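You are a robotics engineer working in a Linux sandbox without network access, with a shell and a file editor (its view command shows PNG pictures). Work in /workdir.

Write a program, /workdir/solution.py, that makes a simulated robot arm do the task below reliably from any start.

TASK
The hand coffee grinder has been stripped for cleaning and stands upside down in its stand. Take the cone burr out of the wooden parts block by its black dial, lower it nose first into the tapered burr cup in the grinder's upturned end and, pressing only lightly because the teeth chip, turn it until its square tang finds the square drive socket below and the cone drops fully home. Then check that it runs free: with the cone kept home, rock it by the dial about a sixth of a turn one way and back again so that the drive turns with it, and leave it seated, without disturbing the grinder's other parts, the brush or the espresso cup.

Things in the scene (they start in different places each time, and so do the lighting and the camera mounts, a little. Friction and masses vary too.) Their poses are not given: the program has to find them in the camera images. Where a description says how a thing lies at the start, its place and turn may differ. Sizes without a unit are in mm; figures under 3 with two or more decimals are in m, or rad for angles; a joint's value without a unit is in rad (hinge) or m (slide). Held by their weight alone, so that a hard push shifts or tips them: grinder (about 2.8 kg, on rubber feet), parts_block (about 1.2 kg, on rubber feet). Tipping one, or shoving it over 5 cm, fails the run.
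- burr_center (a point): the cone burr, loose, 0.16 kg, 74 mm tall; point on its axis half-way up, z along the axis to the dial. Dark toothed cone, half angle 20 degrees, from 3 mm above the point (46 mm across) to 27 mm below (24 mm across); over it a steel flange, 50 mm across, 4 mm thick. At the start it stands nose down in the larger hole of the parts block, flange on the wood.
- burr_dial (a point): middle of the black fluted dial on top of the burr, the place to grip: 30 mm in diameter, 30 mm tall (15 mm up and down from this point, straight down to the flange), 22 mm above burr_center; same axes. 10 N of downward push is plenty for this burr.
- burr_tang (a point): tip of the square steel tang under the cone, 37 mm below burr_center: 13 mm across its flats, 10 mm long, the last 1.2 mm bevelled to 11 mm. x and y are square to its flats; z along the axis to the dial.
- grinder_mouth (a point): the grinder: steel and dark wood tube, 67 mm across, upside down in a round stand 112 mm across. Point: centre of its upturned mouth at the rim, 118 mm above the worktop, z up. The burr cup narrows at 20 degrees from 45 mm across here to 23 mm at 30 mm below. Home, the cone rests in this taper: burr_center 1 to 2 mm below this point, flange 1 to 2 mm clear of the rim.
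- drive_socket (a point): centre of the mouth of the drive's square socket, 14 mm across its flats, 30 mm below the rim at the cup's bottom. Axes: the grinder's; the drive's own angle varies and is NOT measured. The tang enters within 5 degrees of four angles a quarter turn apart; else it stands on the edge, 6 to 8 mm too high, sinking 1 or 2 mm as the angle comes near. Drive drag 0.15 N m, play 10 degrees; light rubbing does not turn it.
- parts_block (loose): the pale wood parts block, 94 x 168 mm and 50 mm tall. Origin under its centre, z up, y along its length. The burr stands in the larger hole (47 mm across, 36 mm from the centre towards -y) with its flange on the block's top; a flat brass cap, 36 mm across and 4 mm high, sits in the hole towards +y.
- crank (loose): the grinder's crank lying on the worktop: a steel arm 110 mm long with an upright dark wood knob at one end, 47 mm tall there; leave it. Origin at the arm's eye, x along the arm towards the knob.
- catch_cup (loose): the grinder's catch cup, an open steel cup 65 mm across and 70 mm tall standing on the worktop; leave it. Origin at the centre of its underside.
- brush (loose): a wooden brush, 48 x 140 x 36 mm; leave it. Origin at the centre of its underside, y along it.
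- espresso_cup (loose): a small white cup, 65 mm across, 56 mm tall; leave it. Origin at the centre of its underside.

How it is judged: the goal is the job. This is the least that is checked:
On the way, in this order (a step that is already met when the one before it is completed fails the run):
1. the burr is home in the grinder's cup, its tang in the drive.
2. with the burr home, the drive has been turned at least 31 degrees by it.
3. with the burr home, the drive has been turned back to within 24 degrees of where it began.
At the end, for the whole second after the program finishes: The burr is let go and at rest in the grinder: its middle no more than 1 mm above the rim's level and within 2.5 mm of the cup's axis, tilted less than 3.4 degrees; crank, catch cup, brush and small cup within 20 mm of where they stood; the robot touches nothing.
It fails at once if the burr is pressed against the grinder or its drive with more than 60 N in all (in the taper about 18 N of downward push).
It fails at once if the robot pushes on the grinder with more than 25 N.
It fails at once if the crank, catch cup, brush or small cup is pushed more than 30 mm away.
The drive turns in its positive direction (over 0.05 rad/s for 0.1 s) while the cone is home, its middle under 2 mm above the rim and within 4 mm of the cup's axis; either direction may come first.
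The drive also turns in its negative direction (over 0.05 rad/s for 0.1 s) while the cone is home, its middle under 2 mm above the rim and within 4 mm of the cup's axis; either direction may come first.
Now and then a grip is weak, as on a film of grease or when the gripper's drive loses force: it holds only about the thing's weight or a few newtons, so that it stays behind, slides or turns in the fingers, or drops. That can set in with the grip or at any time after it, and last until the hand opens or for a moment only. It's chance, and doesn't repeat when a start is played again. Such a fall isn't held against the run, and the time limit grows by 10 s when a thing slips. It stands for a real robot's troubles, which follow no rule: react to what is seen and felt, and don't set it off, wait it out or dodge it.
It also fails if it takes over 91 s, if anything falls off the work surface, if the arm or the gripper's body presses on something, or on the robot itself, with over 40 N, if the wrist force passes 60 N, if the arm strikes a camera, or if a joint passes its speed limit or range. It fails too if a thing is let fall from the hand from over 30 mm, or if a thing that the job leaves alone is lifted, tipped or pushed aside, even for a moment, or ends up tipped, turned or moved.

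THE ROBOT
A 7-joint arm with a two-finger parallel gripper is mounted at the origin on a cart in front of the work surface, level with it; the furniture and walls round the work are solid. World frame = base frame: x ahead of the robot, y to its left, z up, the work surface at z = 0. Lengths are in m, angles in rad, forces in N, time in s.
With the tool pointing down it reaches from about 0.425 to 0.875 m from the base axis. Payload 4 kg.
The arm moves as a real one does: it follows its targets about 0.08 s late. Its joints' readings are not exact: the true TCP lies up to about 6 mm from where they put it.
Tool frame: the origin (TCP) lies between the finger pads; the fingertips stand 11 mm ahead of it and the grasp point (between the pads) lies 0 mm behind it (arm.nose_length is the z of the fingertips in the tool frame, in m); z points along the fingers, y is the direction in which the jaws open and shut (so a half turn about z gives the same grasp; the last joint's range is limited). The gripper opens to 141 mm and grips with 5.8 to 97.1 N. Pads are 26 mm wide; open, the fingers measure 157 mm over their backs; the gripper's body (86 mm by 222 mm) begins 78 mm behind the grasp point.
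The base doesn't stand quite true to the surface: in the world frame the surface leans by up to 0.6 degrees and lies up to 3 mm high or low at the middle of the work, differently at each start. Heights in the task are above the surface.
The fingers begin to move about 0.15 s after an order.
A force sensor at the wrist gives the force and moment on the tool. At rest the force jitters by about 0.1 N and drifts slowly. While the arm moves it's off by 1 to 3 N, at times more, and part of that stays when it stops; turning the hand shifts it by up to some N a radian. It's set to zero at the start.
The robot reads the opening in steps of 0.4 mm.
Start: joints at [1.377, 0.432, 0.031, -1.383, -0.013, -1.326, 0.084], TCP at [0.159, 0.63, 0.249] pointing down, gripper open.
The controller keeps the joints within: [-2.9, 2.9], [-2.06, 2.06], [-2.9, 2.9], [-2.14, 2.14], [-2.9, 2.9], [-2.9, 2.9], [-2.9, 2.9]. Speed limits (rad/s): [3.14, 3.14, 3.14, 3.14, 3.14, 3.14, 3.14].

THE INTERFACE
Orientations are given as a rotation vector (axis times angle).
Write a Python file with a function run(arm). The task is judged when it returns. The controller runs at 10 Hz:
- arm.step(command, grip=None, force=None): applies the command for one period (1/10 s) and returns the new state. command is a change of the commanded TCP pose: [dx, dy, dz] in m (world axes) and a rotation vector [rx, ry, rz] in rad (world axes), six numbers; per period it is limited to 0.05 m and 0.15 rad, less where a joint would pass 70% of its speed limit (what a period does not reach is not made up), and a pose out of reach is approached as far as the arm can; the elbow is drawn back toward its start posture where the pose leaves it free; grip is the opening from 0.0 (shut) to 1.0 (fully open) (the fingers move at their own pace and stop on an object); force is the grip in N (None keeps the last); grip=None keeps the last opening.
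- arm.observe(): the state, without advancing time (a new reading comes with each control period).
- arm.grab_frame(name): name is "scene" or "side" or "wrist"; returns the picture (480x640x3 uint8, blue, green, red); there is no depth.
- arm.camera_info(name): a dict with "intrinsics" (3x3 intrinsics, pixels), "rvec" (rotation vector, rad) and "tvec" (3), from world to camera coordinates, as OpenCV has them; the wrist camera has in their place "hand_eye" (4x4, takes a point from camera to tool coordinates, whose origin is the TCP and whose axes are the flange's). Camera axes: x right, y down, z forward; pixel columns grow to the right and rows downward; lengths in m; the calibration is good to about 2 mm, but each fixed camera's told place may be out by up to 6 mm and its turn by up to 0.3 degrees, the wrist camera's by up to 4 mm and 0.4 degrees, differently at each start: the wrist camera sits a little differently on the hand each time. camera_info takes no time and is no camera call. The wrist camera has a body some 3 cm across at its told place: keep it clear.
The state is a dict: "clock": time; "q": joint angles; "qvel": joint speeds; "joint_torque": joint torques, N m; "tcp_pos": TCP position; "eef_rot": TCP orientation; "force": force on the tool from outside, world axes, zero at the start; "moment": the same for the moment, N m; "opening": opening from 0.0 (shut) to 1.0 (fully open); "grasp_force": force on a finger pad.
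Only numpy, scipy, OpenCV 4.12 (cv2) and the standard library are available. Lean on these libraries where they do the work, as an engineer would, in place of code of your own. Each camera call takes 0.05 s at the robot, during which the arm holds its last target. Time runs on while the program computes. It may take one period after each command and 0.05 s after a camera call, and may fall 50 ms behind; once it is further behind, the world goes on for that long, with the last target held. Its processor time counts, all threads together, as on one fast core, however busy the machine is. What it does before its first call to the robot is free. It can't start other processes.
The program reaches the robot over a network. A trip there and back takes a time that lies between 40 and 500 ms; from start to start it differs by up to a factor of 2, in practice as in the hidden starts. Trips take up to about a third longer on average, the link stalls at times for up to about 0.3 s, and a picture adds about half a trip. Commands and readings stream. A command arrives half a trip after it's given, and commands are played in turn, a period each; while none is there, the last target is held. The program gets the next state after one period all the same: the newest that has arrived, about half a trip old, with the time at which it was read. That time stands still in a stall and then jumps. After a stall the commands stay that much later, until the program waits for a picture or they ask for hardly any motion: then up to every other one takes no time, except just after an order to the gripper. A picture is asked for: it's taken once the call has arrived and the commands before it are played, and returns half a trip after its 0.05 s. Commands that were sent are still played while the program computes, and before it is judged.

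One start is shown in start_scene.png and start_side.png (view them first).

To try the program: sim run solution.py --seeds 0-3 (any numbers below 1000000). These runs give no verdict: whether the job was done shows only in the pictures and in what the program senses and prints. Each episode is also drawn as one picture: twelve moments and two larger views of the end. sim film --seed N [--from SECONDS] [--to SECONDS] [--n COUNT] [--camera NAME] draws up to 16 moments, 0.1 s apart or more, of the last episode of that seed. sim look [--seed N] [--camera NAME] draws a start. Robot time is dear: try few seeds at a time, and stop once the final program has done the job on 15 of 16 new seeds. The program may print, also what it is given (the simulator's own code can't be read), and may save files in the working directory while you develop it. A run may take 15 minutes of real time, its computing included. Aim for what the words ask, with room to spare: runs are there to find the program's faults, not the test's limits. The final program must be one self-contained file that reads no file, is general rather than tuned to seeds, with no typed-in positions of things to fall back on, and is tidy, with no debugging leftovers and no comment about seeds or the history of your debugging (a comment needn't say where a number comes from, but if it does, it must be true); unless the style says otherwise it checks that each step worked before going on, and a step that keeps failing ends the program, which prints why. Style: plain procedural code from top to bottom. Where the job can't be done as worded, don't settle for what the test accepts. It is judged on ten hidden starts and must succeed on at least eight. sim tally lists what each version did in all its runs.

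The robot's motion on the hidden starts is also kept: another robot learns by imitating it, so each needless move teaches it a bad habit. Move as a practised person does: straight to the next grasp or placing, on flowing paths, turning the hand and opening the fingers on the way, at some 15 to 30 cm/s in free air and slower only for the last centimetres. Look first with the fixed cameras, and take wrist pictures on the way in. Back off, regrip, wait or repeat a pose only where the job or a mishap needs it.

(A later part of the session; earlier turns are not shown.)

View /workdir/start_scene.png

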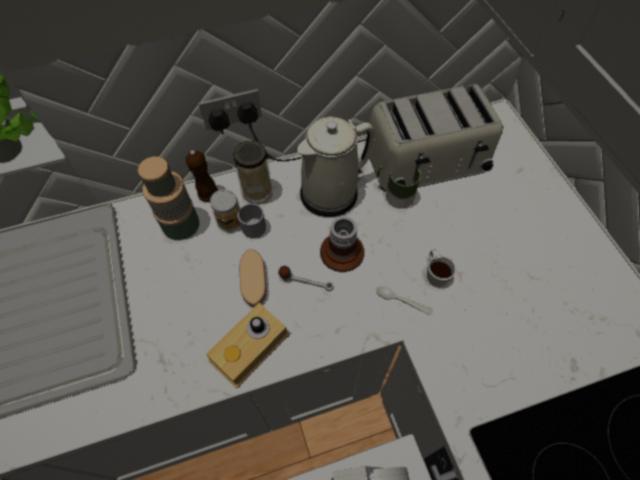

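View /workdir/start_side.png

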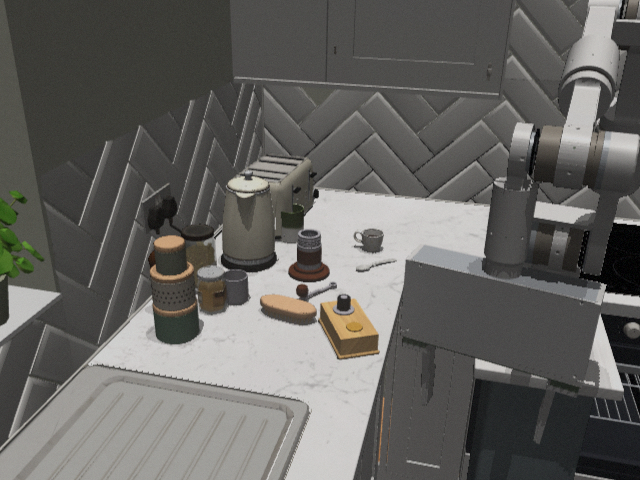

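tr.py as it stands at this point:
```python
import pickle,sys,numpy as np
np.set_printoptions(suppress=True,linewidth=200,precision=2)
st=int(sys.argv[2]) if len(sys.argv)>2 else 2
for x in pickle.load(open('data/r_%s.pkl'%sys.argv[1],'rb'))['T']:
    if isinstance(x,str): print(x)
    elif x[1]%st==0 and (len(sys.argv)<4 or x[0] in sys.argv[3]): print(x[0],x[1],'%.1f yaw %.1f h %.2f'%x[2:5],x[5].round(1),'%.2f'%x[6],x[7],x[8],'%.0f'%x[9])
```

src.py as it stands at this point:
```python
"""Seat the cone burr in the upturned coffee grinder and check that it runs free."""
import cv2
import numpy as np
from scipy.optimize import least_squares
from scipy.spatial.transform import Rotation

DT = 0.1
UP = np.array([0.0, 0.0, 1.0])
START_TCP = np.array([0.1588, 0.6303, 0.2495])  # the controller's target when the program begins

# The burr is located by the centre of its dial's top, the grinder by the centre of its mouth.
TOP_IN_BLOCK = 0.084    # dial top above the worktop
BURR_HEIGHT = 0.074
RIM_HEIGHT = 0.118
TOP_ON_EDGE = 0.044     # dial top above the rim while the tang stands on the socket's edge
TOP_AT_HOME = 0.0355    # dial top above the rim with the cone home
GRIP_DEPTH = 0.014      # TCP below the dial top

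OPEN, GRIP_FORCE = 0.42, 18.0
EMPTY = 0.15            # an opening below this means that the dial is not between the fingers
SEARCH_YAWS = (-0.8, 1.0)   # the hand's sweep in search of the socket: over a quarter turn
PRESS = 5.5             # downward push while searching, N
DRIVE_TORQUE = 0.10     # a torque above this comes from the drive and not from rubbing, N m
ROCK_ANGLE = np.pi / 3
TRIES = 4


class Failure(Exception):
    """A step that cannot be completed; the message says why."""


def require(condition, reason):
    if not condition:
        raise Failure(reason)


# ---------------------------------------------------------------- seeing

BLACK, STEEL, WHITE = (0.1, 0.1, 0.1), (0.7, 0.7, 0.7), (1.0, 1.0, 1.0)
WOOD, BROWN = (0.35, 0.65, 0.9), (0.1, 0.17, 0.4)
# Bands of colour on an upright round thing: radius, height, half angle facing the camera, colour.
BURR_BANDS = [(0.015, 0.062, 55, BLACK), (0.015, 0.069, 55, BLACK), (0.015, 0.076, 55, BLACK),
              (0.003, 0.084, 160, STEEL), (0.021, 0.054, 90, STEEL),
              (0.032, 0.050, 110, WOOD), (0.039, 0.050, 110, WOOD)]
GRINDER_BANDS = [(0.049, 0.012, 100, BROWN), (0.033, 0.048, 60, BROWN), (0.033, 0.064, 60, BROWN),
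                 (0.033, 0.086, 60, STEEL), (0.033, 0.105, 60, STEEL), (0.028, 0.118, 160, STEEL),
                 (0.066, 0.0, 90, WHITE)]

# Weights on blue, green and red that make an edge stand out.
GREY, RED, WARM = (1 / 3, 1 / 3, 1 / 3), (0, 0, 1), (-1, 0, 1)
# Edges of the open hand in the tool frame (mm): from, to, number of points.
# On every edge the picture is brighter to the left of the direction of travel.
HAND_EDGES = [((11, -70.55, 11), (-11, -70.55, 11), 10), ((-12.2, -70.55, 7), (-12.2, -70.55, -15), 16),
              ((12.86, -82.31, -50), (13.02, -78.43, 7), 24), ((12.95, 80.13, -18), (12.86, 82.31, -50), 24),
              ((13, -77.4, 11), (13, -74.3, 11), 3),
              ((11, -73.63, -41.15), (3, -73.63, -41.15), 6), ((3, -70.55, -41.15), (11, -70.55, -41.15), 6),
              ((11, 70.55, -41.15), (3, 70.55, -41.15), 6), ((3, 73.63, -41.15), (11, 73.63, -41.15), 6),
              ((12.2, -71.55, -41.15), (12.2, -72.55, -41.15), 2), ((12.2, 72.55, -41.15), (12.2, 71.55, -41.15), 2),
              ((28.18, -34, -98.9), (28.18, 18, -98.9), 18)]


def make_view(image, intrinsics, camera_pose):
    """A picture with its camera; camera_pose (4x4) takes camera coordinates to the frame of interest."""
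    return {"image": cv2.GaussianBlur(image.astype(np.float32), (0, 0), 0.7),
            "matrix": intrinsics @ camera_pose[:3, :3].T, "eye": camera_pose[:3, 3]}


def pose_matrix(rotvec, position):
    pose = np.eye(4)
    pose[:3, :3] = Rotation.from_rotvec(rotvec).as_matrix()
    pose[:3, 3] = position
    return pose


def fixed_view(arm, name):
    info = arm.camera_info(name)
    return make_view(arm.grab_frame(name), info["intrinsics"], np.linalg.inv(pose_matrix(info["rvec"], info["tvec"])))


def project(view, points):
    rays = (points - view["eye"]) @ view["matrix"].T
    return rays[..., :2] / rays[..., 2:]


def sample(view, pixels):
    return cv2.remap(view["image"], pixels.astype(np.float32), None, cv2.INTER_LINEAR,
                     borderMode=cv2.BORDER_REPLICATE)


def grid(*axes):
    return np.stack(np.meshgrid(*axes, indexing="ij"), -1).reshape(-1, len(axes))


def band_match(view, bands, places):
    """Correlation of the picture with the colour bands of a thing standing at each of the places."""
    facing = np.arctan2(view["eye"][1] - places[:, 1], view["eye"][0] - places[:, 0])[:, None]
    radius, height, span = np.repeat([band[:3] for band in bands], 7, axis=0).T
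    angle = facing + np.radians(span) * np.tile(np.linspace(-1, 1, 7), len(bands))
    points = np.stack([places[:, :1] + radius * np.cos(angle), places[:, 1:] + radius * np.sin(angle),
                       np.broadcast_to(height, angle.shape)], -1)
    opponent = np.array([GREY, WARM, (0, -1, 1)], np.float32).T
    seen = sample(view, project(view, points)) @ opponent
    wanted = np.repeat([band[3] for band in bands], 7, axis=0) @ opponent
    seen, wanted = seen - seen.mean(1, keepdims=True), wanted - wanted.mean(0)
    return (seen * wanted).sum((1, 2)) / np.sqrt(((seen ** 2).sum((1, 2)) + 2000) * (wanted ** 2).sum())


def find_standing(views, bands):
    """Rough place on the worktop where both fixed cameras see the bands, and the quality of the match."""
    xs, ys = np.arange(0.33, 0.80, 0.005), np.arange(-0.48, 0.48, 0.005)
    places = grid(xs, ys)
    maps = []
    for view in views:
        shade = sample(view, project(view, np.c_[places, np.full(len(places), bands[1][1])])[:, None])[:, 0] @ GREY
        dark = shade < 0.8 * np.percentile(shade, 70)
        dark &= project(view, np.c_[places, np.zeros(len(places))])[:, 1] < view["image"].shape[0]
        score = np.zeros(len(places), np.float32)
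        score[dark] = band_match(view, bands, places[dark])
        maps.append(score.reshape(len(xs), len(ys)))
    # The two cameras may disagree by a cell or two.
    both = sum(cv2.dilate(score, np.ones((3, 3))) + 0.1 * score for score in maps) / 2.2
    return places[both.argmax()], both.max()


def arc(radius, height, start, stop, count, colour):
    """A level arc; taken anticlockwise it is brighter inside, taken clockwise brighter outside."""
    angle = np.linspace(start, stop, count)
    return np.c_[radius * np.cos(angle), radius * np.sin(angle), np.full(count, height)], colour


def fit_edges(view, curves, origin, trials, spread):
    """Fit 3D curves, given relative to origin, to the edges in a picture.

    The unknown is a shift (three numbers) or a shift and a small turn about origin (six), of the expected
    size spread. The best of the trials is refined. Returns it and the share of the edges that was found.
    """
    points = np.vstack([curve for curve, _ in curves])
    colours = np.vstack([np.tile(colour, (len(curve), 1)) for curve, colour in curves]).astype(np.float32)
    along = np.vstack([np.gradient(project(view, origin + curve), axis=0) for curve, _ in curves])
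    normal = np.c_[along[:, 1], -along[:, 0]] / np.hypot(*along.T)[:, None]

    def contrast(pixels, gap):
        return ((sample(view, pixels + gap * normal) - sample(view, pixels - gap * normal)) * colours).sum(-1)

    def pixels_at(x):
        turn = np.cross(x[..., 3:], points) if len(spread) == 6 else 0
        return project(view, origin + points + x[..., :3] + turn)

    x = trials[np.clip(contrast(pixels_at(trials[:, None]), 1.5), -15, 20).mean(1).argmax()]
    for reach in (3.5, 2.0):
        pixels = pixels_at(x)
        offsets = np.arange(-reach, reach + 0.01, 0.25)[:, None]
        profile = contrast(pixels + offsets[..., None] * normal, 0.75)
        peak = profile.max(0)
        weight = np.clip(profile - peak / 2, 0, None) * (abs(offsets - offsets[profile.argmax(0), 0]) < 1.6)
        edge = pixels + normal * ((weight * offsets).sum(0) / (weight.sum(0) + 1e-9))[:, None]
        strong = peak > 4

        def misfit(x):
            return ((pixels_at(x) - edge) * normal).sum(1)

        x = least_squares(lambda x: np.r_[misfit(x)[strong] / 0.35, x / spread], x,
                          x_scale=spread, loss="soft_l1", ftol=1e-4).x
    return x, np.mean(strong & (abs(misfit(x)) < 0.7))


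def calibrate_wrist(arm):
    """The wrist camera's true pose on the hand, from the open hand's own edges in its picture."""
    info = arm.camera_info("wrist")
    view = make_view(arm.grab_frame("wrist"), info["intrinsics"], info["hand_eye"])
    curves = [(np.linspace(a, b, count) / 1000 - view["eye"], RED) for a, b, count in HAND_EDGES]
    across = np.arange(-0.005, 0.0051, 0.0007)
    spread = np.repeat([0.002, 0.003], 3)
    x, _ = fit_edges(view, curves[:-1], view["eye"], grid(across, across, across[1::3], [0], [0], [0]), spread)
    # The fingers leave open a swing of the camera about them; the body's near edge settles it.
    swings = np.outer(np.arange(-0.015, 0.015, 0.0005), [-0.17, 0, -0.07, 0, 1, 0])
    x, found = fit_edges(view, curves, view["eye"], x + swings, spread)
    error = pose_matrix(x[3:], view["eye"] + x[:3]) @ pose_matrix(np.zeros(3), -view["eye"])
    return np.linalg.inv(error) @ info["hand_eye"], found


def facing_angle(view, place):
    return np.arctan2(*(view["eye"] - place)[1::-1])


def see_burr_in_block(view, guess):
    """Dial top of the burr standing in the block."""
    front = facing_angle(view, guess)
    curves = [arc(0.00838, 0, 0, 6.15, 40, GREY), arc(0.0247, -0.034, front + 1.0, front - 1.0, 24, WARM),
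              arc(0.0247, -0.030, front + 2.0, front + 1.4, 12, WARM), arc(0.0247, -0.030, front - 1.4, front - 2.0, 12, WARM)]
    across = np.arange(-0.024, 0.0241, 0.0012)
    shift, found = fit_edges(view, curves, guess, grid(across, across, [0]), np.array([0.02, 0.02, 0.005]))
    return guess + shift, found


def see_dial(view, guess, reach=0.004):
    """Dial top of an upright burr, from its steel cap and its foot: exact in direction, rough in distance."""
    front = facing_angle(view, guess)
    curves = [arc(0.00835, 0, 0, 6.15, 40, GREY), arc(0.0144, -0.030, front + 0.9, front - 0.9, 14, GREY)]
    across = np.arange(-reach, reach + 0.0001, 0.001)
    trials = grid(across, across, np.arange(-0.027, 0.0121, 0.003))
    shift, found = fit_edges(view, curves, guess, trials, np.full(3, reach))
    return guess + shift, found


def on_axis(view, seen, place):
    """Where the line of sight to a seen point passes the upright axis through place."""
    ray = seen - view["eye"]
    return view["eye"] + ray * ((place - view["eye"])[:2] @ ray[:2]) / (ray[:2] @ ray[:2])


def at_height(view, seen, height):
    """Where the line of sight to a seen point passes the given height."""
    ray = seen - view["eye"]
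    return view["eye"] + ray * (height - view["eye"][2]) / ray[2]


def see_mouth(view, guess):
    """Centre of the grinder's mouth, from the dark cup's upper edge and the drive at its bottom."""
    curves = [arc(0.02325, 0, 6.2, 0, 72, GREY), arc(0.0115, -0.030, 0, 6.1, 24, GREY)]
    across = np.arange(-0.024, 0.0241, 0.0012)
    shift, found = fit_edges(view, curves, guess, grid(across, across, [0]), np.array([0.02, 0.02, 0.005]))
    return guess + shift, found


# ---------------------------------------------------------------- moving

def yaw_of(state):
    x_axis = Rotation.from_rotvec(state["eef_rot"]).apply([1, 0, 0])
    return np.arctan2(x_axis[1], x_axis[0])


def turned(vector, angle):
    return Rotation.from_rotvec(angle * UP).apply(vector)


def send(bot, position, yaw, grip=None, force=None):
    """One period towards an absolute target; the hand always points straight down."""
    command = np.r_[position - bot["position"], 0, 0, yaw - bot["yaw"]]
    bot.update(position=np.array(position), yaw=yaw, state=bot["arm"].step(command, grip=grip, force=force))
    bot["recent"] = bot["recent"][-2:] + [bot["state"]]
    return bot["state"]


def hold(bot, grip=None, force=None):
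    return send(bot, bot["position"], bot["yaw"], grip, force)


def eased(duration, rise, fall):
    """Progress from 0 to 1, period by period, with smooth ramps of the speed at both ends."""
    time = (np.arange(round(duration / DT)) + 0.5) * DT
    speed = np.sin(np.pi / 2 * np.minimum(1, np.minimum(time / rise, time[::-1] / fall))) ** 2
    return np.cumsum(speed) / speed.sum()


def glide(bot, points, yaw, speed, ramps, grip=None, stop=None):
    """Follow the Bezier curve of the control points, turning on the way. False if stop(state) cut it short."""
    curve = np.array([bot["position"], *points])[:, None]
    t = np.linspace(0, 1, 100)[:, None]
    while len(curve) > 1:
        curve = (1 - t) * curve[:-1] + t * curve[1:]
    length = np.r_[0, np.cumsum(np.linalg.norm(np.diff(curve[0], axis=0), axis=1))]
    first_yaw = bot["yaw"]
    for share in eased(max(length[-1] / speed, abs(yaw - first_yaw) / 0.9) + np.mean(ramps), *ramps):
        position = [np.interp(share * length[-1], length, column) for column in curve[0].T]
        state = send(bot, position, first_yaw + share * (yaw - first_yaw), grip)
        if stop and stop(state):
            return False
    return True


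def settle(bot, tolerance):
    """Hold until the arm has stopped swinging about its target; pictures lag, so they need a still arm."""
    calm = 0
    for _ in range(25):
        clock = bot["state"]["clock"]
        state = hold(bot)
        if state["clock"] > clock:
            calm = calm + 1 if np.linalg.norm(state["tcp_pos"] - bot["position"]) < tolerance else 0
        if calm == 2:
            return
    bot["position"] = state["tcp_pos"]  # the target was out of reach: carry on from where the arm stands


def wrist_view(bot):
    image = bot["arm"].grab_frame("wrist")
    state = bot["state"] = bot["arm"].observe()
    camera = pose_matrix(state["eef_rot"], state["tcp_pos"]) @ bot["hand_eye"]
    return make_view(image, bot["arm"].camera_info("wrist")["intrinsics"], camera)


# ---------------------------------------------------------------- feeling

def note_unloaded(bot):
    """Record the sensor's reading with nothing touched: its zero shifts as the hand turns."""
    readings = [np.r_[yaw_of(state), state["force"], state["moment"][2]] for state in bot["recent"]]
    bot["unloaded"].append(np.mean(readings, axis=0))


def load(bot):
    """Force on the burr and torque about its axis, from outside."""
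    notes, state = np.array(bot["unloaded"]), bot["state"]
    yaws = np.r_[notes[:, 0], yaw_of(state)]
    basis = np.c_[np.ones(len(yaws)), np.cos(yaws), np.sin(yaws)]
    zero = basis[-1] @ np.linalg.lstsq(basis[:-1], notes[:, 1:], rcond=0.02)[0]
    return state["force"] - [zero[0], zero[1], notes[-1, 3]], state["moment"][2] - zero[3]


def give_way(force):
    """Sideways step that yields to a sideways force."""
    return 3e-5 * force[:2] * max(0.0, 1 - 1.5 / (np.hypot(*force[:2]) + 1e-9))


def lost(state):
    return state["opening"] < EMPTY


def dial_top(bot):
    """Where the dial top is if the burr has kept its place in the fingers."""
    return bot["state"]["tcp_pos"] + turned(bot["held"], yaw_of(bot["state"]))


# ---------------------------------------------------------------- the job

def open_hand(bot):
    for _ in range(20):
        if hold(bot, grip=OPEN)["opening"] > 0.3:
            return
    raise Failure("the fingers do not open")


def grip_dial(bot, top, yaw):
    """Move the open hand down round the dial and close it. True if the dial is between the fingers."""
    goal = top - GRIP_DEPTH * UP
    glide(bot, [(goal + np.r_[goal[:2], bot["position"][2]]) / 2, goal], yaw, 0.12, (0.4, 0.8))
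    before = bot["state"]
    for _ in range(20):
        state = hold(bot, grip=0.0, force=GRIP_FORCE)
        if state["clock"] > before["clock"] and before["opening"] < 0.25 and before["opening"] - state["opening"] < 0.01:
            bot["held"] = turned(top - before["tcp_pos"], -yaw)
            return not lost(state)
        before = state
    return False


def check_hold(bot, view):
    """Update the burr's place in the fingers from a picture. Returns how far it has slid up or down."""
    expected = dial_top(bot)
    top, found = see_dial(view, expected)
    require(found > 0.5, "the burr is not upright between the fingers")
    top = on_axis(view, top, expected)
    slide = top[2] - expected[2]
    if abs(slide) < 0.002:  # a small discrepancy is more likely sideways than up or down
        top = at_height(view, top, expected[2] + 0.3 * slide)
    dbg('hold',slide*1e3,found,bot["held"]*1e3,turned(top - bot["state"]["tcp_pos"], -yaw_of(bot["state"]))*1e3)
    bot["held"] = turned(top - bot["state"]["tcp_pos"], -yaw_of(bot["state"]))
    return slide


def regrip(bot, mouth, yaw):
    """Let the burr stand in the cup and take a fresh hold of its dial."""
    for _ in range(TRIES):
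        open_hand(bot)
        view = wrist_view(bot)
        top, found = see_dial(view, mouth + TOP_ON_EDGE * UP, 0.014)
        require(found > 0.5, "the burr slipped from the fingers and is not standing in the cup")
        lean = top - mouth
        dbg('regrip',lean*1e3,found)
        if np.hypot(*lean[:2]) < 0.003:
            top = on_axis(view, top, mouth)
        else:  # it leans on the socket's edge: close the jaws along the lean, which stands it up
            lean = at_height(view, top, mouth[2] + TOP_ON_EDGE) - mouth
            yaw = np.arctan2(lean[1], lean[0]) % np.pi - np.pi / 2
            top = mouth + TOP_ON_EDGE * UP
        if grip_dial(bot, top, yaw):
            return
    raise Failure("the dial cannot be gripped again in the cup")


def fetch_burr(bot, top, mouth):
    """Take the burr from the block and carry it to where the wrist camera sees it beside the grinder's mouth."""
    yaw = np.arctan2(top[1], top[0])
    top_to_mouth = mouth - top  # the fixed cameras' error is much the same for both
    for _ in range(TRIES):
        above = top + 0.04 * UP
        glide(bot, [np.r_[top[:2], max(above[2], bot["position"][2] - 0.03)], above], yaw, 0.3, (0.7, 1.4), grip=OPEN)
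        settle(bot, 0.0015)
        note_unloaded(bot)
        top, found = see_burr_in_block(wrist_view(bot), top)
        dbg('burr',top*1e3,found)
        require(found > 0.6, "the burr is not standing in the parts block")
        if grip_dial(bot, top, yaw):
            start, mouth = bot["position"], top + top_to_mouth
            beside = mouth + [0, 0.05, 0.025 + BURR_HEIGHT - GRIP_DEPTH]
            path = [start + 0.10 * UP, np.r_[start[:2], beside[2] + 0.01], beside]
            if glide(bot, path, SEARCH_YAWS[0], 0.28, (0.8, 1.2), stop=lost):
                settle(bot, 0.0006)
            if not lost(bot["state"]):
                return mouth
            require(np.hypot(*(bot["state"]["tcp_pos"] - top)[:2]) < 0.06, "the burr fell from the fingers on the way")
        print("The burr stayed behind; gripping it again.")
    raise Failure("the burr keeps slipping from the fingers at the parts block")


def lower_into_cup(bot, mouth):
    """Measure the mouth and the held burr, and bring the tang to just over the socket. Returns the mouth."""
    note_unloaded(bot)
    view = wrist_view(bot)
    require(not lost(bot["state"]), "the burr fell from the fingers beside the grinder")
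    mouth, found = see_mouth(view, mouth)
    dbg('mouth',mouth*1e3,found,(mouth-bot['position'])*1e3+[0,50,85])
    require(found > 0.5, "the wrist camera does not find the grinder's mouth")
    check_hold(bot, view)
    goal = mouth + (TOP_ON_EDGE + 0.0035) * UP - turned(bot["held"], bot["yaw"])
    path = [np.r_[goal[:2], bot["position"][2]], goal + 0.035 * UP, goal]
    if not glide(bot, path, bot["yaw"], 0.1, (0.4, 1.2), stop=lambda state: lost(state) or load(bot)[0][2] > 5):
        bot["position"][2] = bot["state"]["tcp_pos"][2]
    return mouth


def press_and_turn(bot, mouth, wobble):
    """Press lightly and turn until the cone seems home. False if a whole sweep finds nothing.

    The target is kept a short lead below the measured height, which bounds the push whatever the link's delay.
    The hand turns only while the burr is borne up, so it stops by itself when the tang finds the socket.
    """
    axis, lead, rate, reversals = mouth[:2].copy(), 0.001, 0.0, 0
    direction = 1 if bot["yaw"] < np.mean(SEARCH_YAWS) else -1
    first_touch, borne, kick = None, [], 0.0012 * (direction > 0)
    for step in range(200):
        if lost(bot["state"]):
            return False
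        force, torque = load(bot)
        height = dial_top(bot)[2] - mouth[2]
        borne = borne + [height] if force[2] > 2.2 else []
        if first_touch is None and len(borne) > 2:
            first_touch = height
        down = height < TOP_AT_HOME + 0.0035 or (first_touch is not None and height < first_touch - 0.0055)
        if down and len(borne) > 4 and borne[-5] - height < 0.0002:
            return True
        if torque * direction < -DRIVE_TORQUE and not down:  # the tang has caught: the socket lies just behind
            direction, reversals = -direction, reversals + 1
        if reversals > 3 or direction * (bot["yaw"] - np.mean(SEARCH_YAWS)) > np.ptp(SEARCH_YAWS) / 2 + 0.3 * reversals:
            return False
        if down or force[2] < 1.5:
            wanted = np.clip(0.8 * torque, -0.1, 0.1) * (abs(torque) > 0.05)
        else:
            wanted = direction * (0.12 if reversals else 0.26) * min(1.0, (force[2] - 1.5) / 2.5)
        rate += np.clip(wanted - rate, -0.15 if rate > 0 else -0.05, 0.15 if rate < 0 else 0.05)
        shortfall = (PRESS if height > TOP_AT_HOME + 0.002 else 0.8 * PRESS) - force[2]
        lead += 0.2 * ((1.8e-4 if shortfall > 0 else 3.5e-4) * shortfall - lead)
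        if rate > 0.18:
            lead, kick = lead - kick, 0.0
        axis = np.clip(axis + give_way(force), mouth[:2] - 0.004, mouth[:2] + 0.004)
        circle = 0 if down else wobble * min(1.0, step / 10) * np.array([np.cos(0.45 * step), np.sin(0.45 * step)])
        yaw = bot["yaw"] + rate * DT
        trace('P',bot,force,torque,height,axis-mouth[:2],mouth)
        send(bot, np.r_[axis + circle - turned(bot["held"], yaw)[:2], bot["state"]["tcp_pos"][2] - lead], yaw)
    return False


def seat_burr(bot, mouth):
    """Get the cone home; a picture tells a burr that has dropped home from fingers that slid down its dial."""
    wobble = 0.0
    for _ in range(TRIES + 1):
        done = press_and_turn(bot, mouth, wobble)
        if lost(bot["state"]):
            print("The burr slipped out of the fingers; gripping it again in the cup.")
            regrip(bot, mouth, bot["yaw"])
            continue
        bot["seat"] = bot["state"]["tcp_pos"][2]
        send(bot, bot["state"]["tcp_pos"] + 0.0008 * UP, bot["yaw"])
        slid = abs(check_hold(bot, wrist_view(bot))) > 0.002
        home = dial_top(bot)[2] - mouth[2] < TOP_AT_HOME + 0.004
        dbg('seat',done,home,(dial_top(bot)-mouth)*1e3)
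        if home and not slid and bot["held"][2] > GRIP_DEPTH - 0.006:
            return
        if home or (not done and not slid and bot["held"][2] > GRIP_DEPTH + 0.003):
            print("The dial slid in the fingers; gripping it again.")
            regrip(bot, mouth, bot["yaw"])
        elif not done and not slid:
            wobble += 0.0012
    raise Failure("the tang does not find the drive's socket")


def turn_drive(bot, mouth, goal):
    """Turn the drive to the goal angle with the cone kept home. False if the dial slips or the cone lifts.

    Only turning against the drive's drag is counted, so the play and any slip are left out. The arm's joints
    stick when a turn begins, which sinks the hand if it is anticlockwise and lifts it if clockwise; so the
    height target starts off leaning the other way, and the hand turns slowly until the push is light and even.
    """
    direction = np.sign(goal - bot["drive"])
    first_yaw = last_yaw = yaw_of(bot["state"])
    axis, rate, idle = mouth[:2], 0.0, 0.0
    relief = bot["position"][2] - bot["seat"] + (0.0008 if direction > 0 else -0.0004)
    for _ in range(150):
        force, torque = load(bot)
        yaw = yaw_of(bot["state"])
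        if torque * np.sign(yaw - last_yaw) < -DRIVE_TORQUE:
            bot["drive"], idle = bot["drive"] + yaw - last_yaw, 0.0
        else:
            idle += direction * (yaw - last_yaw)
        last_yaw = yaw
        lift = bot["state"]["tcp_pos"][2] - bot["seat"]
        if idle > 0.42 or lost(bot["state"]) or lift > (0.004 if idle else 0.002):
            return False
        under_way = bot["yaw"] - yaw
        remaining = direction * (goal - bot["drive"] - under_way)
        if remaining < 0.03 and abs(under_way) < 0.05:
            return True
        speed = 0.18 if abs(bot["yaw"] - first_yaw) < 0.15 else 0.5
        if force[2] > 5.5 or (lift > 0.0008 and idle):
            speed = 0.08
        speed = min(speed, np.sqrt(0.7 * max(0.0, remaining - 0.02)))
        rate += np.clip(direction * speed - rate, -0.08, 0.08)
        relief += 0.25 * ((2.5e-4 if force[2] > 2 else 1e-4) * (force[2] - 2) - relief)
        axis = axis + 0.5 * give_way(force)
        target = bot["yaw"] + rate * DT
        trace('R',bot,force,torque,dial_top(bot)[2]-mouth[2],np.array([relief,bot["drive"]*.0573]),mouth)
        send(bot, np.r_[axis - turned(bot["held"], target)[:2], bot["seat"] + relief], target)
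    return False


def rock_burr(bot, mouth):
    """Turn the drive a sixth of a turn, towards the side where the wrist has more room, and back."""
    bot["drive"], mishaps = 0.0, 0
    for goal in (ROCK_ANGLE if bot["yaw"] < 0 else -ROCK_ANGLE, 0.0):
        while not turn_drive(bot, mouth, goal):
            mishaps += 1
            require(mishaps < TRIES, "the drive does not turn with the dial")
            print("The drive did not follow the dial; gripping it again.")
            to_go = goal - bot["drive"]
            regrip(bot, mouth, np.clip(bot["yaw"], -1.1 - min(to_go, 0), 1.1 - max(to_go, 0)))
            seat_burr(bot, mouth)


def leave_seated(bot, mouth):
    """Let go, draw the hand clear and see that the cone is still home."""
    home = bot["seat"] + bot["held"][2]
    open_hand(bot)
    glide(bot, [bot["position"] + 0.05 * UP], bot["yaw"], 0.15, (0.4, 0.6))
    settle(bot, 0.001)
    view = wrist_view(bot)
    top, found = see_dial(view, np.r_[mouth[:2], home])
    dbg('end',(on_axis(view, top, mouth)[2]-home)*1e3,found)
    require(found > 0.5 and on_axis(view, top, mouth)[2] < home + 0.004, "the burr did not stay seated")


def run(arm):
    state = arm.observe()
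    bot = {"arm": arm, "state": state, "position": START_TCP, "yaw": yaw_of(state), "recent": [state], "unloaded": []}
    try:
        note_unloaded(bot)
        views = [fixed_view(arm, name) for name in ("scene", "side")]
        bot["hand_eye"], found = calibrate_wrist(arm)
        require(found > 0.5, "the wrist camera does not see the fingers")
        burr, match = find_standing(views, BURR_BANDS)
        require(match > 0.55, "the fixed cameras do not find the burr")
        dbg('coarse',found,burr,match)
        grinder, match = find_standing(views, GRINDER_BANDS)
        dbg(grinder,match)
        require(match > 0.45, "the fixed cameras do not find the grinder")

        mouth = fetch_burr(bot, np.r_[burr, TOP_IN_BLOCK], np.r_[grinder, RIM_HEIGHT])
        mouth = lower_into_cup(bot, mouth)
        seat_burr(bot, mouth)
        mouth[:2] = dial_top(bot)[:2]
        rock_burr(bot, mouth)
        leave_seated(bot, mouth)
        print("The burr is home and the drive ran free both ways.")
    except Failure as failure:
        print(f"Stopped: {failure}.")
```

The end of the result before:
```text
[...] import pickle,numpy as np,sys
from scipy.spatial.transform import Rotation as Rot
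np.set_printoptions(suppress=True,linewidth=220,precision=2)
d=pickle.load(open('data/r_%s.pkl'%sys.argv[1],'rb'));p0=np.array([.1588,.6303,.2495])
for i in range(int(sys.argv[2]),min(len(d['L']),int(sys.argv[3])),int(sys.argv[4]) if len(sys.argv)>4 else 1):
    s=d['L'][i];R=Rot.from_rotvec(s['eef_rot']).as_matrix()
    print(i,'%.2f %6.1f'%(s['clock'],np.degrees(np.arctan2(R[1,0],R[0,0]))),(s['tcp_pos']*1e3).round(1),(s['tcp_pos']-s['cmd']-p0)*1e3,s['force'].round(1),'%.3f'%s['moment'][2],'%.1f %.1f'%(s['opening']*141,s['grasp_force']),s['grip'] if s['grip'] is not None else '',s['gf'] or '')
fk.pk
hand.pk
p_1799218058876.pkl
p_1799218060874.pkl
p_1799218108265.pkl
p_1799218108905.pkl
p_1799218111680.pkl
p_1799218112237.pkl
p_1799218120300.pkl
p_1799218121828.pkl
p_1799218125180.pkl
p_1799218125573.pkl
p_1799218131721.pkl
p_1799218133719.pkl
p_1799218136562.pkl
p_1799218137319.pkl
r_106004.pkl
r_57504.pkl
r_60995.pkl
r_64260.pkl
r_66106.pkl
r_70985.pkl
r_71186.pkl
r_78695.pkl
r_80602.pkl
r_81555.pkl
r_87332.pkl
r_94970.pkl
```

```bash
cd /workdir && sed -n 272,358p src.py; ls -lt data/r_*.pkl
```

```text
def settle(bot, tolerance):
    """Hold until the arm has stopped swinging about its target; pictures lag, so they need a still arm."""
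    calm = 0
    for _ in range(25):
        clock = bot["state"]["clock"]
        state = hold(bot)
        if state["clock"] > clock:
            calm = calm + 1 if np.linalg.norm(state["tcp_pos"] - bot["position"]) < tolerance else 0
        if calm == 2:
            return
    bot["position"] = state["tcp_pos"]  # the target was out of reach: carry on from where the arm stands


def wrist_view(bot):
    image = bot["arm"].grab_frame("wrist")
    state = bot["state"] = bot["arm"].observe()
    camera = pose_matrix(state["eef_rot"], state["tcp_pos"]) @ bot["hand_eye"]
    return make_view(image, bot["arm"].camera_info("wrist")["intrinsics"], camera)


# ---------------------------------------------------------------- feeling

def note_unloaded(bot):
    """Record the sensor's reading with nothing touched: its zero shifts as the hand turns."""
    readings = [np.r_[yaw_of(state), state["force"], state["moment"][2]] for state in bot["recent"]]
    bot["unloaded"].append(np.mean(readings, axis=0))


def load(bot):
    """Force on the burr and torque about its axis, from outside."""
    notes, state = np.array(bot["unloaded"]), bot["state"]
    yaws = np.r_[notes[:, 0], yaw_of(state)]
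    basis = np.c_[np.ones(len(yaws)), np.cos(yaws), np.sin(yaws)]
    zero = basis[-1] @ np.linalg.lstsq(basis[:-1], notes[:, 1:], rcond=0.02)[0]
    return state["force"] - [zero[0], zero[1], notes[-1, 3]], state["moment"][2] - zero[3]


def give_way(force):
    """Sideways step that yields to a sideways force."""
    return 3e-5 * force[:2] * max(0.0, 1 - 1.5 / (np.hypot(*force[:2]) + 1e-9))


def lost(state):
    return state["opening"] < EMPTY


def dial_top(bot):
    """Where the dial top is if the burr has kept its place in the fingers."""
    return bot["state"]["tcp_pos"] + turned(bot["held"], yaw_of(bot["state"]))


# ---------------------------------------------------------------- the job

def open_hand(bot):
    for _ in range(20):
        if hold(bot, grip=OPEN)["opening"] > 0.3:
            return
    raise Failure("the fingers do not open")


def grip_dial(bot, top, yaw):
    """Move the open hand down round the dial and close it. True if the dial is between the fingers."""
    goal = top - GRIP_DEPTH * UP
    glide(bot, [(goal + np.r_[goal[:2], bot["position"][2]]) / 2, goal], yaw, 0.12, (0.4, 0.8))
    before = bot["state"]
    for _ in range(20):
        state = hold(bot, grip=0.0, force=GRIP_FORCE)
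        if state["clock"] > before["clock"] and before["opening"] < 0.25 and before["opening"] - state["opening"] < 0.01:
            bot["held"] = turned(top - before["tcp_pos"], -yaw)
            return not lost(state)
        before = state
    return False


def check_hold(bot, view):
    """Update the burr's place in the fingers from a picture. Returns how far it has slid up or down."""
    expected = dial_top(bot)
    top, found = see_dial(view, expected)
    require(found > 0.5, "the burr is not upright between the fingers")
    top = on_axis(view, top, expected)
    slide = top[2] - expected[2]
    if abs(slide) < 0.002:  # a small discrepancy is more likely sideways than up or down
        top = at_height(view, top, expected[2] + 0.3 * slide)
    dbg('hold',slide*1e3,found,bot["held"]*1e3,turned(top - bot["state"]["tcp_pos"], -yaw_of(bot["state"]))*1e3)
    bot["held"] = turned(top - bot["state"]["tcp_pos"], -yaw_of(bot["state"]))
    return slide

-rw-r--r-- 1 agent agent 6685771 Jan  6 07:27 data/r_64260.pkl
-rw-r--r-- 1 agent agent 6650538 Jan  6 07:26 data/r_71186.pkl
-rw-r--r-- 1 agent agent 6687432 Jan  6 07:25 data/r_106004.pkl
-rw-r--r-- 1 agent agent 6655842 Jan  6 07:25 data/r_94970.pkl
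-rw-r--r-- 1 agent agent 6662318 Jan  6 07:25 data/r_81555.pkl
-rw-r--r-- 1 agent agent 6672837 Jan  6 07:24 data/r_57504.pkl
-rw-r--r-- 1 agent agent 6791863 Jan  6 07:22 data/r_70985.pkl
-rw-r--r-- 1 agent agent 6788156 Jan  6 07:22 data/r_80602.pkl
-rw-r--r-- 1 agent agent 6636894 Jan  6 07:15 data/r_66106.pkl
-rw-r--r-- 1 agent agent 7557270 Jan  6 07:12 data/r_87332.pkl
-rw-r--r-- 1 agent agent 6640256 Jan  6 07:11 data/r_60995.pkl
-rw-r--r-- 1 agent agent 6616998 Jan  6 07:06 data/r_78695.pkl
```

```bash
cd /workdir && python tr.py 57504 2 | head -150
```

```text
[0.9 k0] coarse 0.93 [0.41 0.19] 0.97
[0.9 k0] [ 0.52 -0.24] 0.80
[4.3 k31] burr [407.91 188.42  77.21] 1.00
[10.5 k89] mouth [ 509.42 -237.64  109.72] 0.99 [-3.49  8.95 -1.49]
[10.5 k89] hold 0.57 0.96 [-0.07  0.04 13.94] [-0.25  0.03 14.11]
P 106 12.2 yaw -45.6 h 47.43 [-0.2 -0.2 -0. ] 0.01 [0. 0.] [0.52 1.06] 18
P 108 12.4 yaw -45.7 h 45.88 [ 0.3 -0.1 -0.1] 0.00 [0. 0.] [-0.18  0.19] 18
P 110 12.6 yaw -45.7 h 44.40 [ 0.4  0.1 -0.3] 0.00 [0. 0.] [-0.36 -0.01] 18
P 112 12.8 yaw -45.7 h 44.05 [-0.   0.1  1.5] 0.00 [0. 0.] [-0.32 -0.06] 18
P 114 13.0 yaw -45.7 h 43.82 [-0.1  0.2  3.1] -0.00 [0. 0.] [-0.35 -0.03] 18
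P 116 13.2 yaw -45.7 h 43.65 [-0.4  0.   5.2] -0.00 [0. 0.] [-0.31 -0.04] 18
P 118 13.4 yaw -44.9 h 43.52 [-0.8  0.2  6.5] -0.02 [0. 0.] [-0.21 -0.11] 18
P 120 13.6 yaw -42.6 h 43.82 [-0.4 -0.4  2.7] -0.01 [0. 0.] [-0.2  -0.03] 18
P 122 13.8 yaw -39.8 h 43.81 [-0.3 -0.6  3.5] -0.01 [0. 0.] [-0.21  0.07] 18
P 124 14.0 yaw -37.5 h 43.85 [-0.8  0.2  3.1] -0.02 [0. 0.] [-0.27  0.16] 18
P 126 14.2 yaw -35.6 h 43.79 [-0.6  0.3  3.5] -0.02 [0. 0.] [-0.15  0.09] 18
P 128 14.4 yaw -33.9 h 43.75 [-0.4 -0.1  3.9] -0.02 [0. 0.] [-0.08  0.04] 18
P 130 14.6 yaw -31.7 h 43.69 [-1.1  0.   4.6] -0.02 [0. 0.] [-0.01 -0.02] 18
P 132 14.8 yaw -28.9 h 43.64 [-1.2 -0.2  5.2] -0.03 [0. 0.] [ 0.04 -0.07] 18
P 134 15.0 yaw -25.8 h 43.61 [-1.4 -0.5  5.1] -0.03 [0. 0.] [ 0.06 -0.11] 18
P 136 15.2 yaw -22.9 h 43.58 [-1.  -0.3  6.1] -0.03 [0. 0.] [ 0.06 -0.14] 18
P 138 15.4 yaw -20.0 h 43.55 [-0.4  0.   5.7] -0.03 [0. 0.] [ 0.03 -0.17] 18
P 140 15.6 yaw -16.9 h 43.54 [-0. -0.  6.] -0.02 [0. 0.] [-0.02 -0.2 ] 18
P 142 15.8 yaw -14.0 h 43.52 [-0.6 -0.4  5.4] -0.02 [0. 0.] [-0.1  -0.27] 18
P 144 16.0 yaw -11.0 h 43.49 [-0.8 -0.8  5. ] -0.02 [0. 0.] [-0.22 -0.3 ] 18
P 146 16.2 yaw -7.9 h 43.45 [-0.5 -0.5  5.6] -0.01 [0. 0.] [-0.31 -0.29] 18
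P 148 16.4 yaw -5.2 h 43.41 [-1.7 -0.5  5.6] -0.03 [-0.01 -0.  ] [-0.39 -0.37] 18
P 150 16.6 yaw -2.1 h 43.39 [-1.5  0.3  5.8] -0.02 [-0.01 -0.  ] [-0.46 -0.47] 18
P 152 16.8 yaw 0.8 h 43.39 [-1.8 -0.1  5.8] -0.03 [-0.02 -0.  ] [-0.51 -0.56] 18
P 154 17.0 yaw 3.7 h 43.39 [-1.7  0.5  6.5] -0.02 [-0.05  0.01] [-0.52 -0.61] 18
P 156 17.2 yaw 6.8 h 43.41 [-1.5  0.2  6.3] -0.02 [-0.05  0.01] [-0.47 -0.6 ] 18
P 158 17.4 yaw 9.9 h 42.97 [-0.7 -0.7  0.2] -0.01 [-0.06  0.01] [0.44 0.51] 18
P 160 17.6 yaw 12.9 h 42.69 [-0.6  0.  -0.2] -0.01 [-0.06  0.01] [0.48 0.99] 18
P 162 17.8 yaw 14.7 h 42.73 [-0.3  0.1 -0.2] -0.00 [-0.06  0.01] [0.32 0.76] 18
P 164 18.0 yaw 14.9 h 42.93 [-0.  -0.5 -0. ] -0.00 [-0.06  0.01] [0.03 0.72] 18
P 166 18.2 yaw 14.9 h 43.07 [ 0.7 -0.9  0.2] -0.01 [-0.06  0.01] [0.03 1.36] 18
P 168 18.4 yaw 14.8 h 42.42 [ 0.3 -0.5  0.2] -0.00 [-0.06  0.01] [-0.61  0.94] 18
P 170 18.6 yaw 14.7 h 42.05 [0.6 0.2 0.2] -0.01 [-0.06  0.01] [-0.48  0.59] 18
P 172 18.8 yaw 14.7 h 41.42 [0.7 0.4 0. ] -0.00 [-0.06  0.01] [-0.46  0.51] 18
P 174 19.0 yaw 14.7 h 41.01 [0.3 1.2 0.6] -0.01 [-0.06  0.01] [-0.38  0.46] 18
P 176 19.2 yaw 14.7 h 40.41 [-0.1  1.4  1. ] -0.01 [-0.06  0.01] [-0.21  0.42] 18
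P 178 19.4 yaw 14.7 h 40.02 [-0.3  1.7  1.9] -0.01 [-0.06  0.01] [-0.15  0.39] 18
P 180 19.6 yaw 14.7 h 39.52 [-0.5  2.1  2.1] -0.02 [-0.06  0.04] [-0.12  0.36] 18
P 182 19.8 yaw 15.0 h 39.13 [-0.1  2.4  2.4] -0.02 [-0.07  0.1 ] [-0.12  0.35] 18
P 184 20.0 yaw 15.5 h 38.82 [-0.8  3.5  3.1] -0.02 [-0.09  0.2 ] [-0.05  0.35] 18
P 186 20.2 yaw 16.3 h 38.66 [-1.5  3.9  3.6] -0.04 [-0.14  0.33] [0.05 0.38] 18
P 188 20.4 yaw 16.4 h 38.42 [-2.  4.  4.] -0.03 [-0.22  0.49] [0.07 0.38] 18
P 190 20.6 yaw 16.4 h 38.28 [-1.8  4.1  3.8] -0.03 [-0.29  0.66] [0.04 0.39] 18
P 192 20.8 yaw 16.4 h 38.14 [-1.7  4.   4.1] -0.03 [-0.37  0.81] [0.02 0.41] 18
P 194 21.0 yaw 16.3 h 38.05 [-1.6  3.8  3.8] -0.02 [-0.42  0.96] [-0.03  0.44] 18
[21.7 k197] hold -0.10 0.98 [-0.25  0.03 14.11] [-0.22  0.09 14.08]
[21.7 k197] seat True True [-0.25  0.57 37.86]
R 198 21.8 yaw 16.3 h 37.92 [-0.5  2.3  1. ] -0.02 [0.22 0.  ] [-0.08 -0.  ] 18
R 200 22.0 yaw 16.1 h 37.96 [-0.1  2.3  0.6] -0.00 [0.04 0.  ] [-0.11 -0.01] 18
R 202 22.2 yaw 14.5 h 37.96 [ 0.1  1.6 -0.4] -0.00 [-0.07  0.  ] [-0.   -0.07] 18
R 204 22.4 yaw 12.4 h 37.97 [-0.2  1.9  0.4] 0.00 [-0.11  0.  ] [ 0.09 -0.2 ] 18
R 206 22.6 yaw 10.3 h 37.96 [0.5 0.9 0.1] 0.00 [-0.14  0.  ] [ 0.15 -0.3 ] 18
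R 208 22.8 yaw 8.5 h 37.89 [0.8 1.5 0.6] 0.01 [-0.14  0.  ] [ 0.13 -0.16] 18
R 210 22.9 yaw 5.5 h 37.79 [0.5 1.  1.3] 0.02 [-0.13  0.  ] [-0.04  0.09] 18
R 212 23.2 yaw 0.7 h 37.76 [0.5 1.1 0.4] 0.15 [-0.14 -2.57] [-0.03  0.2 ] 18
R 214 23.4 yaw -4.6 h 37.77 [0.8 0.5 0.6] 0.15 [-0.14 -7.8 ] [0.  0.2] 18
R 216 23.6 yaw -10.8 h 37.78 [0.7 1.4 0. ] 0.15 [ -0.16 -14.  ] [0.05 0.19] 18
R 218 23.8 yaw -16.2 h 37.79 [0.7 1.2 0.5] 0.16 [ -0.15 -19.49] [0.09 0.18] 18
R 220 24.0 yaw -22.0 h 37.79 [0.4 1.4 0.7] 0.15 [ -0.15 -25.22] [0.13 0.16] 18
R 222 24.2 yaw -27.7 h 37.80 [ 0.1  0.6 -0.1] 0.16 [ -0.17 -30.94] [0.16 0.14] 18
R 224 24.4 yaw -33.4 h 37.81 [ 0.5  0.8 -0. ] 0.16 [ -0.18 -36.67] [0.19 0.11] 18
R 226 24.6 yaw -38.8 h 37.81 [0.4 1.2 0.5] 0.16 [ -0.16 -42.05] [0.21 0.08] 18
R 228 24.8 yaw -43.9 h 37.82 [0.3 0.3 0.5] 0.16 [ -0.15 -47.17] [0.23 0.06] 18
R 230 25.0 yaw -48.0 h 37.82 [0.1 1.  0.7] 0.16 [ -0.15 -51.22] [0.24 0.04] 18
R 232 25.2 yaw -51.3 h 37.83 [ 0.5  1.1 -0.1] 0.15 [ -0.17 -54.53] [0.22 0.05] 18
R 234 25.4 yaw -53.8 h 37.83 [1.1 1.  0.6] 0.15 [  0.28 -57.05] [0.22 0.04] 18
R 236 25.6 yaw -54.8 h 37.69 [0.4 1.6 5. ] 0.15 [  0.33 -58.05] [ 0.38 -0.15] 18
R 238 25.8 yaw -53.3 h 37.70 [-1.2  2.   3.6] 0.02 [  0.45 -58.05] [ 0.71 -0.37] 18
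R 240 26.0 yaw -51.4 h 37.72 [ 0.7  0.5 -1. ] 0.00 [  0.16 -58.05] [0.24 0.03] 18
R 242 26.2 yaw -49.5 h 38.03 [ 1.   1.1 -0.4] 0.00 [ -0.03 -58.05] [ 0.11 -0.11] 18
R 244 26.4 yaw -47.4 h 38.07 [ 0.6  0.4 -0.4] 0.00 [ -0.12 -58.05] [-0.01 -0.26] 18
R 246 26.6 yaw -45.4 h 37.95 [0.1 0.4 0.1] -0.01 [ -0.16 -58.05] [-0.01 -0.27] 18
R 248 26.8 yaw -43.2 h 37.86 [ 0.7  0.4 -0.2] -0.00 [ -0.17 -58.05] [ 0.05 -0.02] 18
R 250 26.9 yaw -39.8 h 37.78 [ 1.   0.8 -0.1] -0.05 [ -0.18 -58.05] [0.13 0.25] 18
R 252 27.2 yaw -34.2 h 37.76 [0.3 0.2 0.2] -0.15 [ -0.18 -52.5 ] [0.1  0.27] 18
R 254 27.4 yaw -28.5 h 37.75 [0.3 0.8 0.1] -0.16 [ -0.19 -46.78] [0.08 0.3 ] 18
R 256 27.6 yaw -23.0 h 37.74 [ 0.2  1.1 -0.9] -0.16 [ -0.22 -41.29] [0.04 0.32] 18
R 258 27.8 yaw -16.8 h 37.74 [-0.1 -0.1  0.3] -0.16 [ -0.2  -35.08] [-0.    0.33] 18
R 260 28.0 yaw -11.3 h 37.73 [0.5 0.4 0.3] -0.16 [ -0.18 -29.59] [-0.04  0.34] 18
R 262 28.2 yaw -5.4 h 37.73 [ 1.   0.7 -0.2] -0.16 [ -0.2  -23.62] [-0.1   0.34] 18
R 264 28.4 yaw 0.0 h 37.73 [0.2 0.8 0.8] -0.16 [ -0.19 -18.22] [-0.14  0.33] 18
R 266 28.6 yaw 5.2 h 37.73 [ 0.7  0.8 -0.1] -0.15 [ -0.2  -13.05] [-0.17  0.32] 18
R 268 28.8 yaw 9.2 h 37.73 [0.6 0.9 0.3] -0.15 [-0.2 -9.1] [-0.19  0.3 ] 18
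R 270 29.0 yaw 12.6 h 37.72 [ 0.6  0.4 -0. ] -0.16 [-0.2  -5.63] [-0.22  0.28] 18
[31.1 k288] end -2.50 1.00
```

```bash
cd /workdir && for t in 71186 64260 106004; do python tr.py $t 1000 | grep -a mouth; python - <<E
import pickle,numpy as np
np.set_printoptions(suppress=True,linewidth=220,precision=2)
d=pickle.load(open('data/r_$t.pkl','rb'));p0=np.array([.1588,.6303,.2495])
f=[f for f in d['F'] if f['name']=='wrist'][2];k=f['k']
for i in range(k-10,k+3):
    s=d['L'][i]
    if i==k: print('pic',f['st']['clock'],(f['st']['tcp_pos']-f['cmd']-p0)*1e3)
    print(i,'%.2f'%s['clock'],(s['tcp_pos']-f['cmd']-p0)*1e3,s['qvel']*100)
E
done
```

```text
[9.9 k83] mouth [ 469.14 -150.82  113.16] 0.99 [ 0.2  -2.82 -2.53]
73 8.68 [37.21 57.38 -1.23] [-14.56 -17.79 -17.23 -11.35  -1.07  -4.4   40.16]
74 8.78 [27.52 41.93  1.85] [-15.85 -12.96 -13.14 -13.56  -0.42  -0.7   32.7 ]
75 8.88 [18.84 29.41  2.5 ] [-16.56  -9.34  -9.88 -12.94  -0.62   0.26  25.77]
76 8.98 [10.52 16.27  1.9 ] [-17.78  -6.54  -5.54 -10.18  -1.     4.34  19.37]
77 9.07 [5.84 8.22 1.31] [-10.17  -4.82  -0.76  -7.65   0.51   3.78  14.7 ]
78 9.18 [2.51 3.48 0.64] [-8.17 -3.56  0.09 -5.16 -1.74  2.37  9.56]
79 9.28 [ 0.4  -0.16  0.4 ] [-7.47 -2.72  4.31 -3.18 -2.13  1.37  5.9 ]
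80 9.38 [-0.17 -0.64  0.16] [-6.25 -2.1   7.46 -2.02 -1.9   0.77  3.41]
81 9.48 [-0.17 -0.33  0.05] [-5.42 -1.66  7.96 -1.35 -2.32  0.33  2.2 ]
82 9.57 [0.01 0.31 0.01] [-4.65 -1.7   7.74 -1.22 -2.1   0.18  1.77]
pic 9.8833 [0.37 1.78 0.01]
83 9.98 [ 0.19  0.99 -0.  ] [-1.35  0.04 -0.03 -0.07  0.06 -0.01  0.23]
84 10.08 [ 0.08  0.44 -0.01] [-2.4  -0.15  1.49 -0.01 -0.07 -0.2   0.08]
85 10.18 [ 0.03 -0.08 -0.03] [-6.93 -0.89  5.77 -0.54 -1.01 -0.14 -0.09]
[9.8 k82] mouth [ 529.46 -162.18  112.84] 1.00 [ 0.86  5.7  -0.93]
72 8.64 [-4.43  8.29  0.79] [-20.64   5.64   9.35   8.32  -0.37  -1.89   9.82]
73 8.73 [-2.33  4.27  0.39] [-16.15   2.7   10.71   5.    -0.21  -1.21   8.44]
74 8.84 [-0.8   1.83  0.03] [-12.1   -0.04  11.48   1.36  -5.17  -0.04   6.53]
75 8.94 [-0.23  0.54 -0.76] [-9.73  0.1  12.16  0.17 -5.62 -0.8   5.43]
76 9.04 [ 0.43  0.4  -1.56] [-8.6  -1.8  12.3  -0.04 -5.54 -0.5   4.57]
77 9.14 [ 1.31  0.4  -0.69] [-8.37 -4.17 11.57  0.19 -5.72 -0.01  4.27]
78 9.24 [1.47 0.26 0.14] [-8.26 -4.3  11.11 -3.03 -5.29 -0.42  4.11]
79 9.34 [0.62 0.26 0.17] [-8.13 -3.84 10.85 -3.02 -5.02 -0.    4.07]
80 9.44 [-0.07  0.26  0.15] [-7.89 -3.64 10.57 -2.63 -4.76  0.1   3.86]
81 9.54 [-0.45  0.25  0.12] [-7.66 -3.09 10.22 -2.31 -4.7   0.72  3.86]
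pic 9.8167 [-0.23  0.03  0.08]
82 9.91 [-0.17  0.02  0.03] [ 0.02  0.01  0.12 -0.08 -0.01  0.35  0.03]
83 10.02 [-0.12 -0.   -0.01] [-2.96 -0.67  4.05 -0.72 -1.83  0.36  1.17]
84 10.11 [-0.05 -0.04 -0.04] [-5.89 -1.55  7.5  -0.77 -2.99 -0.19  0.55]
[11.0 k95] mouth [ 444.47 -251.19  115.5 ] 1.00 [2.26 6.74 0.57]
85 9.84 [-1.2   3.57 -0.23] [-12.63   0.63   7.05  -0.16  -0.12   0.35   2.21]
86 9.95 [-1.07  1.51 -0.54] [-9.49  0.05  8.7   0.33 -3.76  0.89  2.54]
87 10.05 [-0.62  0.58 -0.94] [-7.85  0.08  9.32  0.04 -3.48  0.27  2.6 ]
88 10.15 [ 0.12  0.35 -1.36] [-7.26 -0.19  9.38 -0.08 -3.36  0.21  2.46]
89 10.25 [ 0.93  0.13 -0.96] [-7.03 -2.78  8.63 -0.01 -3.34  0.16  2.44]
90 10.35 [ 1.64 -0.24  0.05] [-6.95 -3.11  8.34 -0.06 -2.95  0.14  2.43]
91 10.45 [ 1.67 -0.36  0.54] [-6.82 -2.73  8.16 -2.42 -2.78 -0.17  2.23]
92 10.55 [ 1.02 -0.21  0.41] [-6.62 -2.47  7.76 -2.35 -2.62 -0.11  2.24]
93 10.65 [ 0.52 -0.1   0.27] [-6.35 -2.13  7.54 -1.97 -2.38  0.07  2.09]
94 10.75 [ 0.35 -0.09  0.17] [-6.09 -1.81  7.25 -1.52 -2.33  0.29  2.  ]
pic 10.9917 [ 0.07 -0.03  0.06]
95 11.08 [ 0.03 -0.03  0.03] [-0.02 -0.01  0.18 -0.11 -0.01  0.08 -0.01]
96 11.18 [ 0.05 -0.03 -0.03] [-3.71 -0.63  4.22 -0.6  -1.03 -0.22  0.64]
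97 11.28 [ 0.29 -0.26 -0.06] [-5.58  0.28  5.82 -0.04 -1.4   0.24  0.1 ]
```

```bash
cd /workdir && cp src.py src_v10.py && python - <<'E'
s=open('src.py').read()
s=s.replace('''    note_unloaded(bot)
    view = wrist_view(bot)
    require(not lost''','''    note_unloaded(bot)
    view = wrist_view(bot)
    if np.linalg.norm(bot["state"]["tcp_pos"] - bot["position"]) > 0.0008:  # the arm swung during the picture
        view = wrist_view(bot)
    require(not lost''')
s=s.replace('''        if down and len(borne) > 4 and borne[-5] - height < 0.0002:
            return True
''','''        # A cone that bears on one side of the taper only is not home yet: give it time to centre itself.
        patience = 5 if np.hypot(*force[:2]) < 0.6 * force[2] else 15
        if down and len(borne) >= patience and borne[-patience] - height < 0.0002:
            return True
''')
s=s.replace("axis = np.clip(axis + give_way(force), mouth","axis = np.clip(axis + (2 if down else 1) * give_way(force), mouth")
open('src.py','w').write(s)
E
cat > inj1.py <<'E'

_lic = lower_into_cup
def lower_into_cup(bot, mouth):
    global see_mouth
    sm = see_mouth
    see_mouth = lambda v, g: (sm(v, g)[0] + [0.0015, -0.0020, 0], sm(v, g)[1])
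    try: return _lic(bot, mouth)
    finally: see_mouth = sm
E
cat src.py logwrap.py inj1.py > dev.py; sim run dev.py --seeds 3 | grep -v "drawn\|printed"
```

```text
seed 3: ran (72.88 s, 0.28 s of it while the program computed)
  peaks (forces smoothed over 0.04 s; joint_speed as a share of its limit): {'wrist_N': 13.75, 'joint_speed': 0.27}
    [0.9 k0] coarse 0.93 [0.41 0.19] 0.97
    [0.9 k0] [ 0.52 -0.24] 0.80
    [4.3 k31] burr [407.91 188.42  77.21] 1.00
    [10.5 k89] mouth [ 510.91 -239.64  109.67] 0.99 [-2.    6.94 -1.54]
    [10.5 k89] hold -7.80 0.85 [-0.07  0.04 13.94] [-0.06 -0.1   6.13]
    [22.1 k201] hold 0.00 0.78 [-0.06 -0.1   6.13] [-0.06 -0.1   6.13]
    [22.1 k201] seat False False [-2.35  0.88 40.92]
    [34.9 k326] hold 0.00 0.72 [-0.06 -0.1   6.13] [-0.06 -0.1   6.13]
    [34.9 k326] seat False False [-0.5   0.14 40.74]
    [44.8 k422] hold 0.00 0.81 [-0.06 -0.1   6.13] [-0.06 -0.1   6.13]
    [44.8 k422] seat False False [-2.01  1.8  41.39]
    [64.7 k618] hold 1.12 0.94 [-0.06 -0.1   6.13] [-0.41 -0.03  6.47]
    [64.7 k618] seat True True [-2.83  2.55 33.47]
    The dial slid in the fingers; gripping it again.
    [65.6 k623] regrip [-1.4   3.33 35.62] 1.00
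    [71.4 k678] hold -2.52 0.91 [-1.5  -1.19 13.77] [-1.61  0.19 11.25]
    [71.4 k678] seat False False [ 0.48  1.34 41.46]
    Stopped: the tang does not find the drive's socket.
    P dur 58.8 yaw -46..-26 maxFz 13.2 maxlat 7.8 maxM 0.29 h 33.2..48.4 touch [45.2]
    log 57504 q4 -2.04
1 run
```

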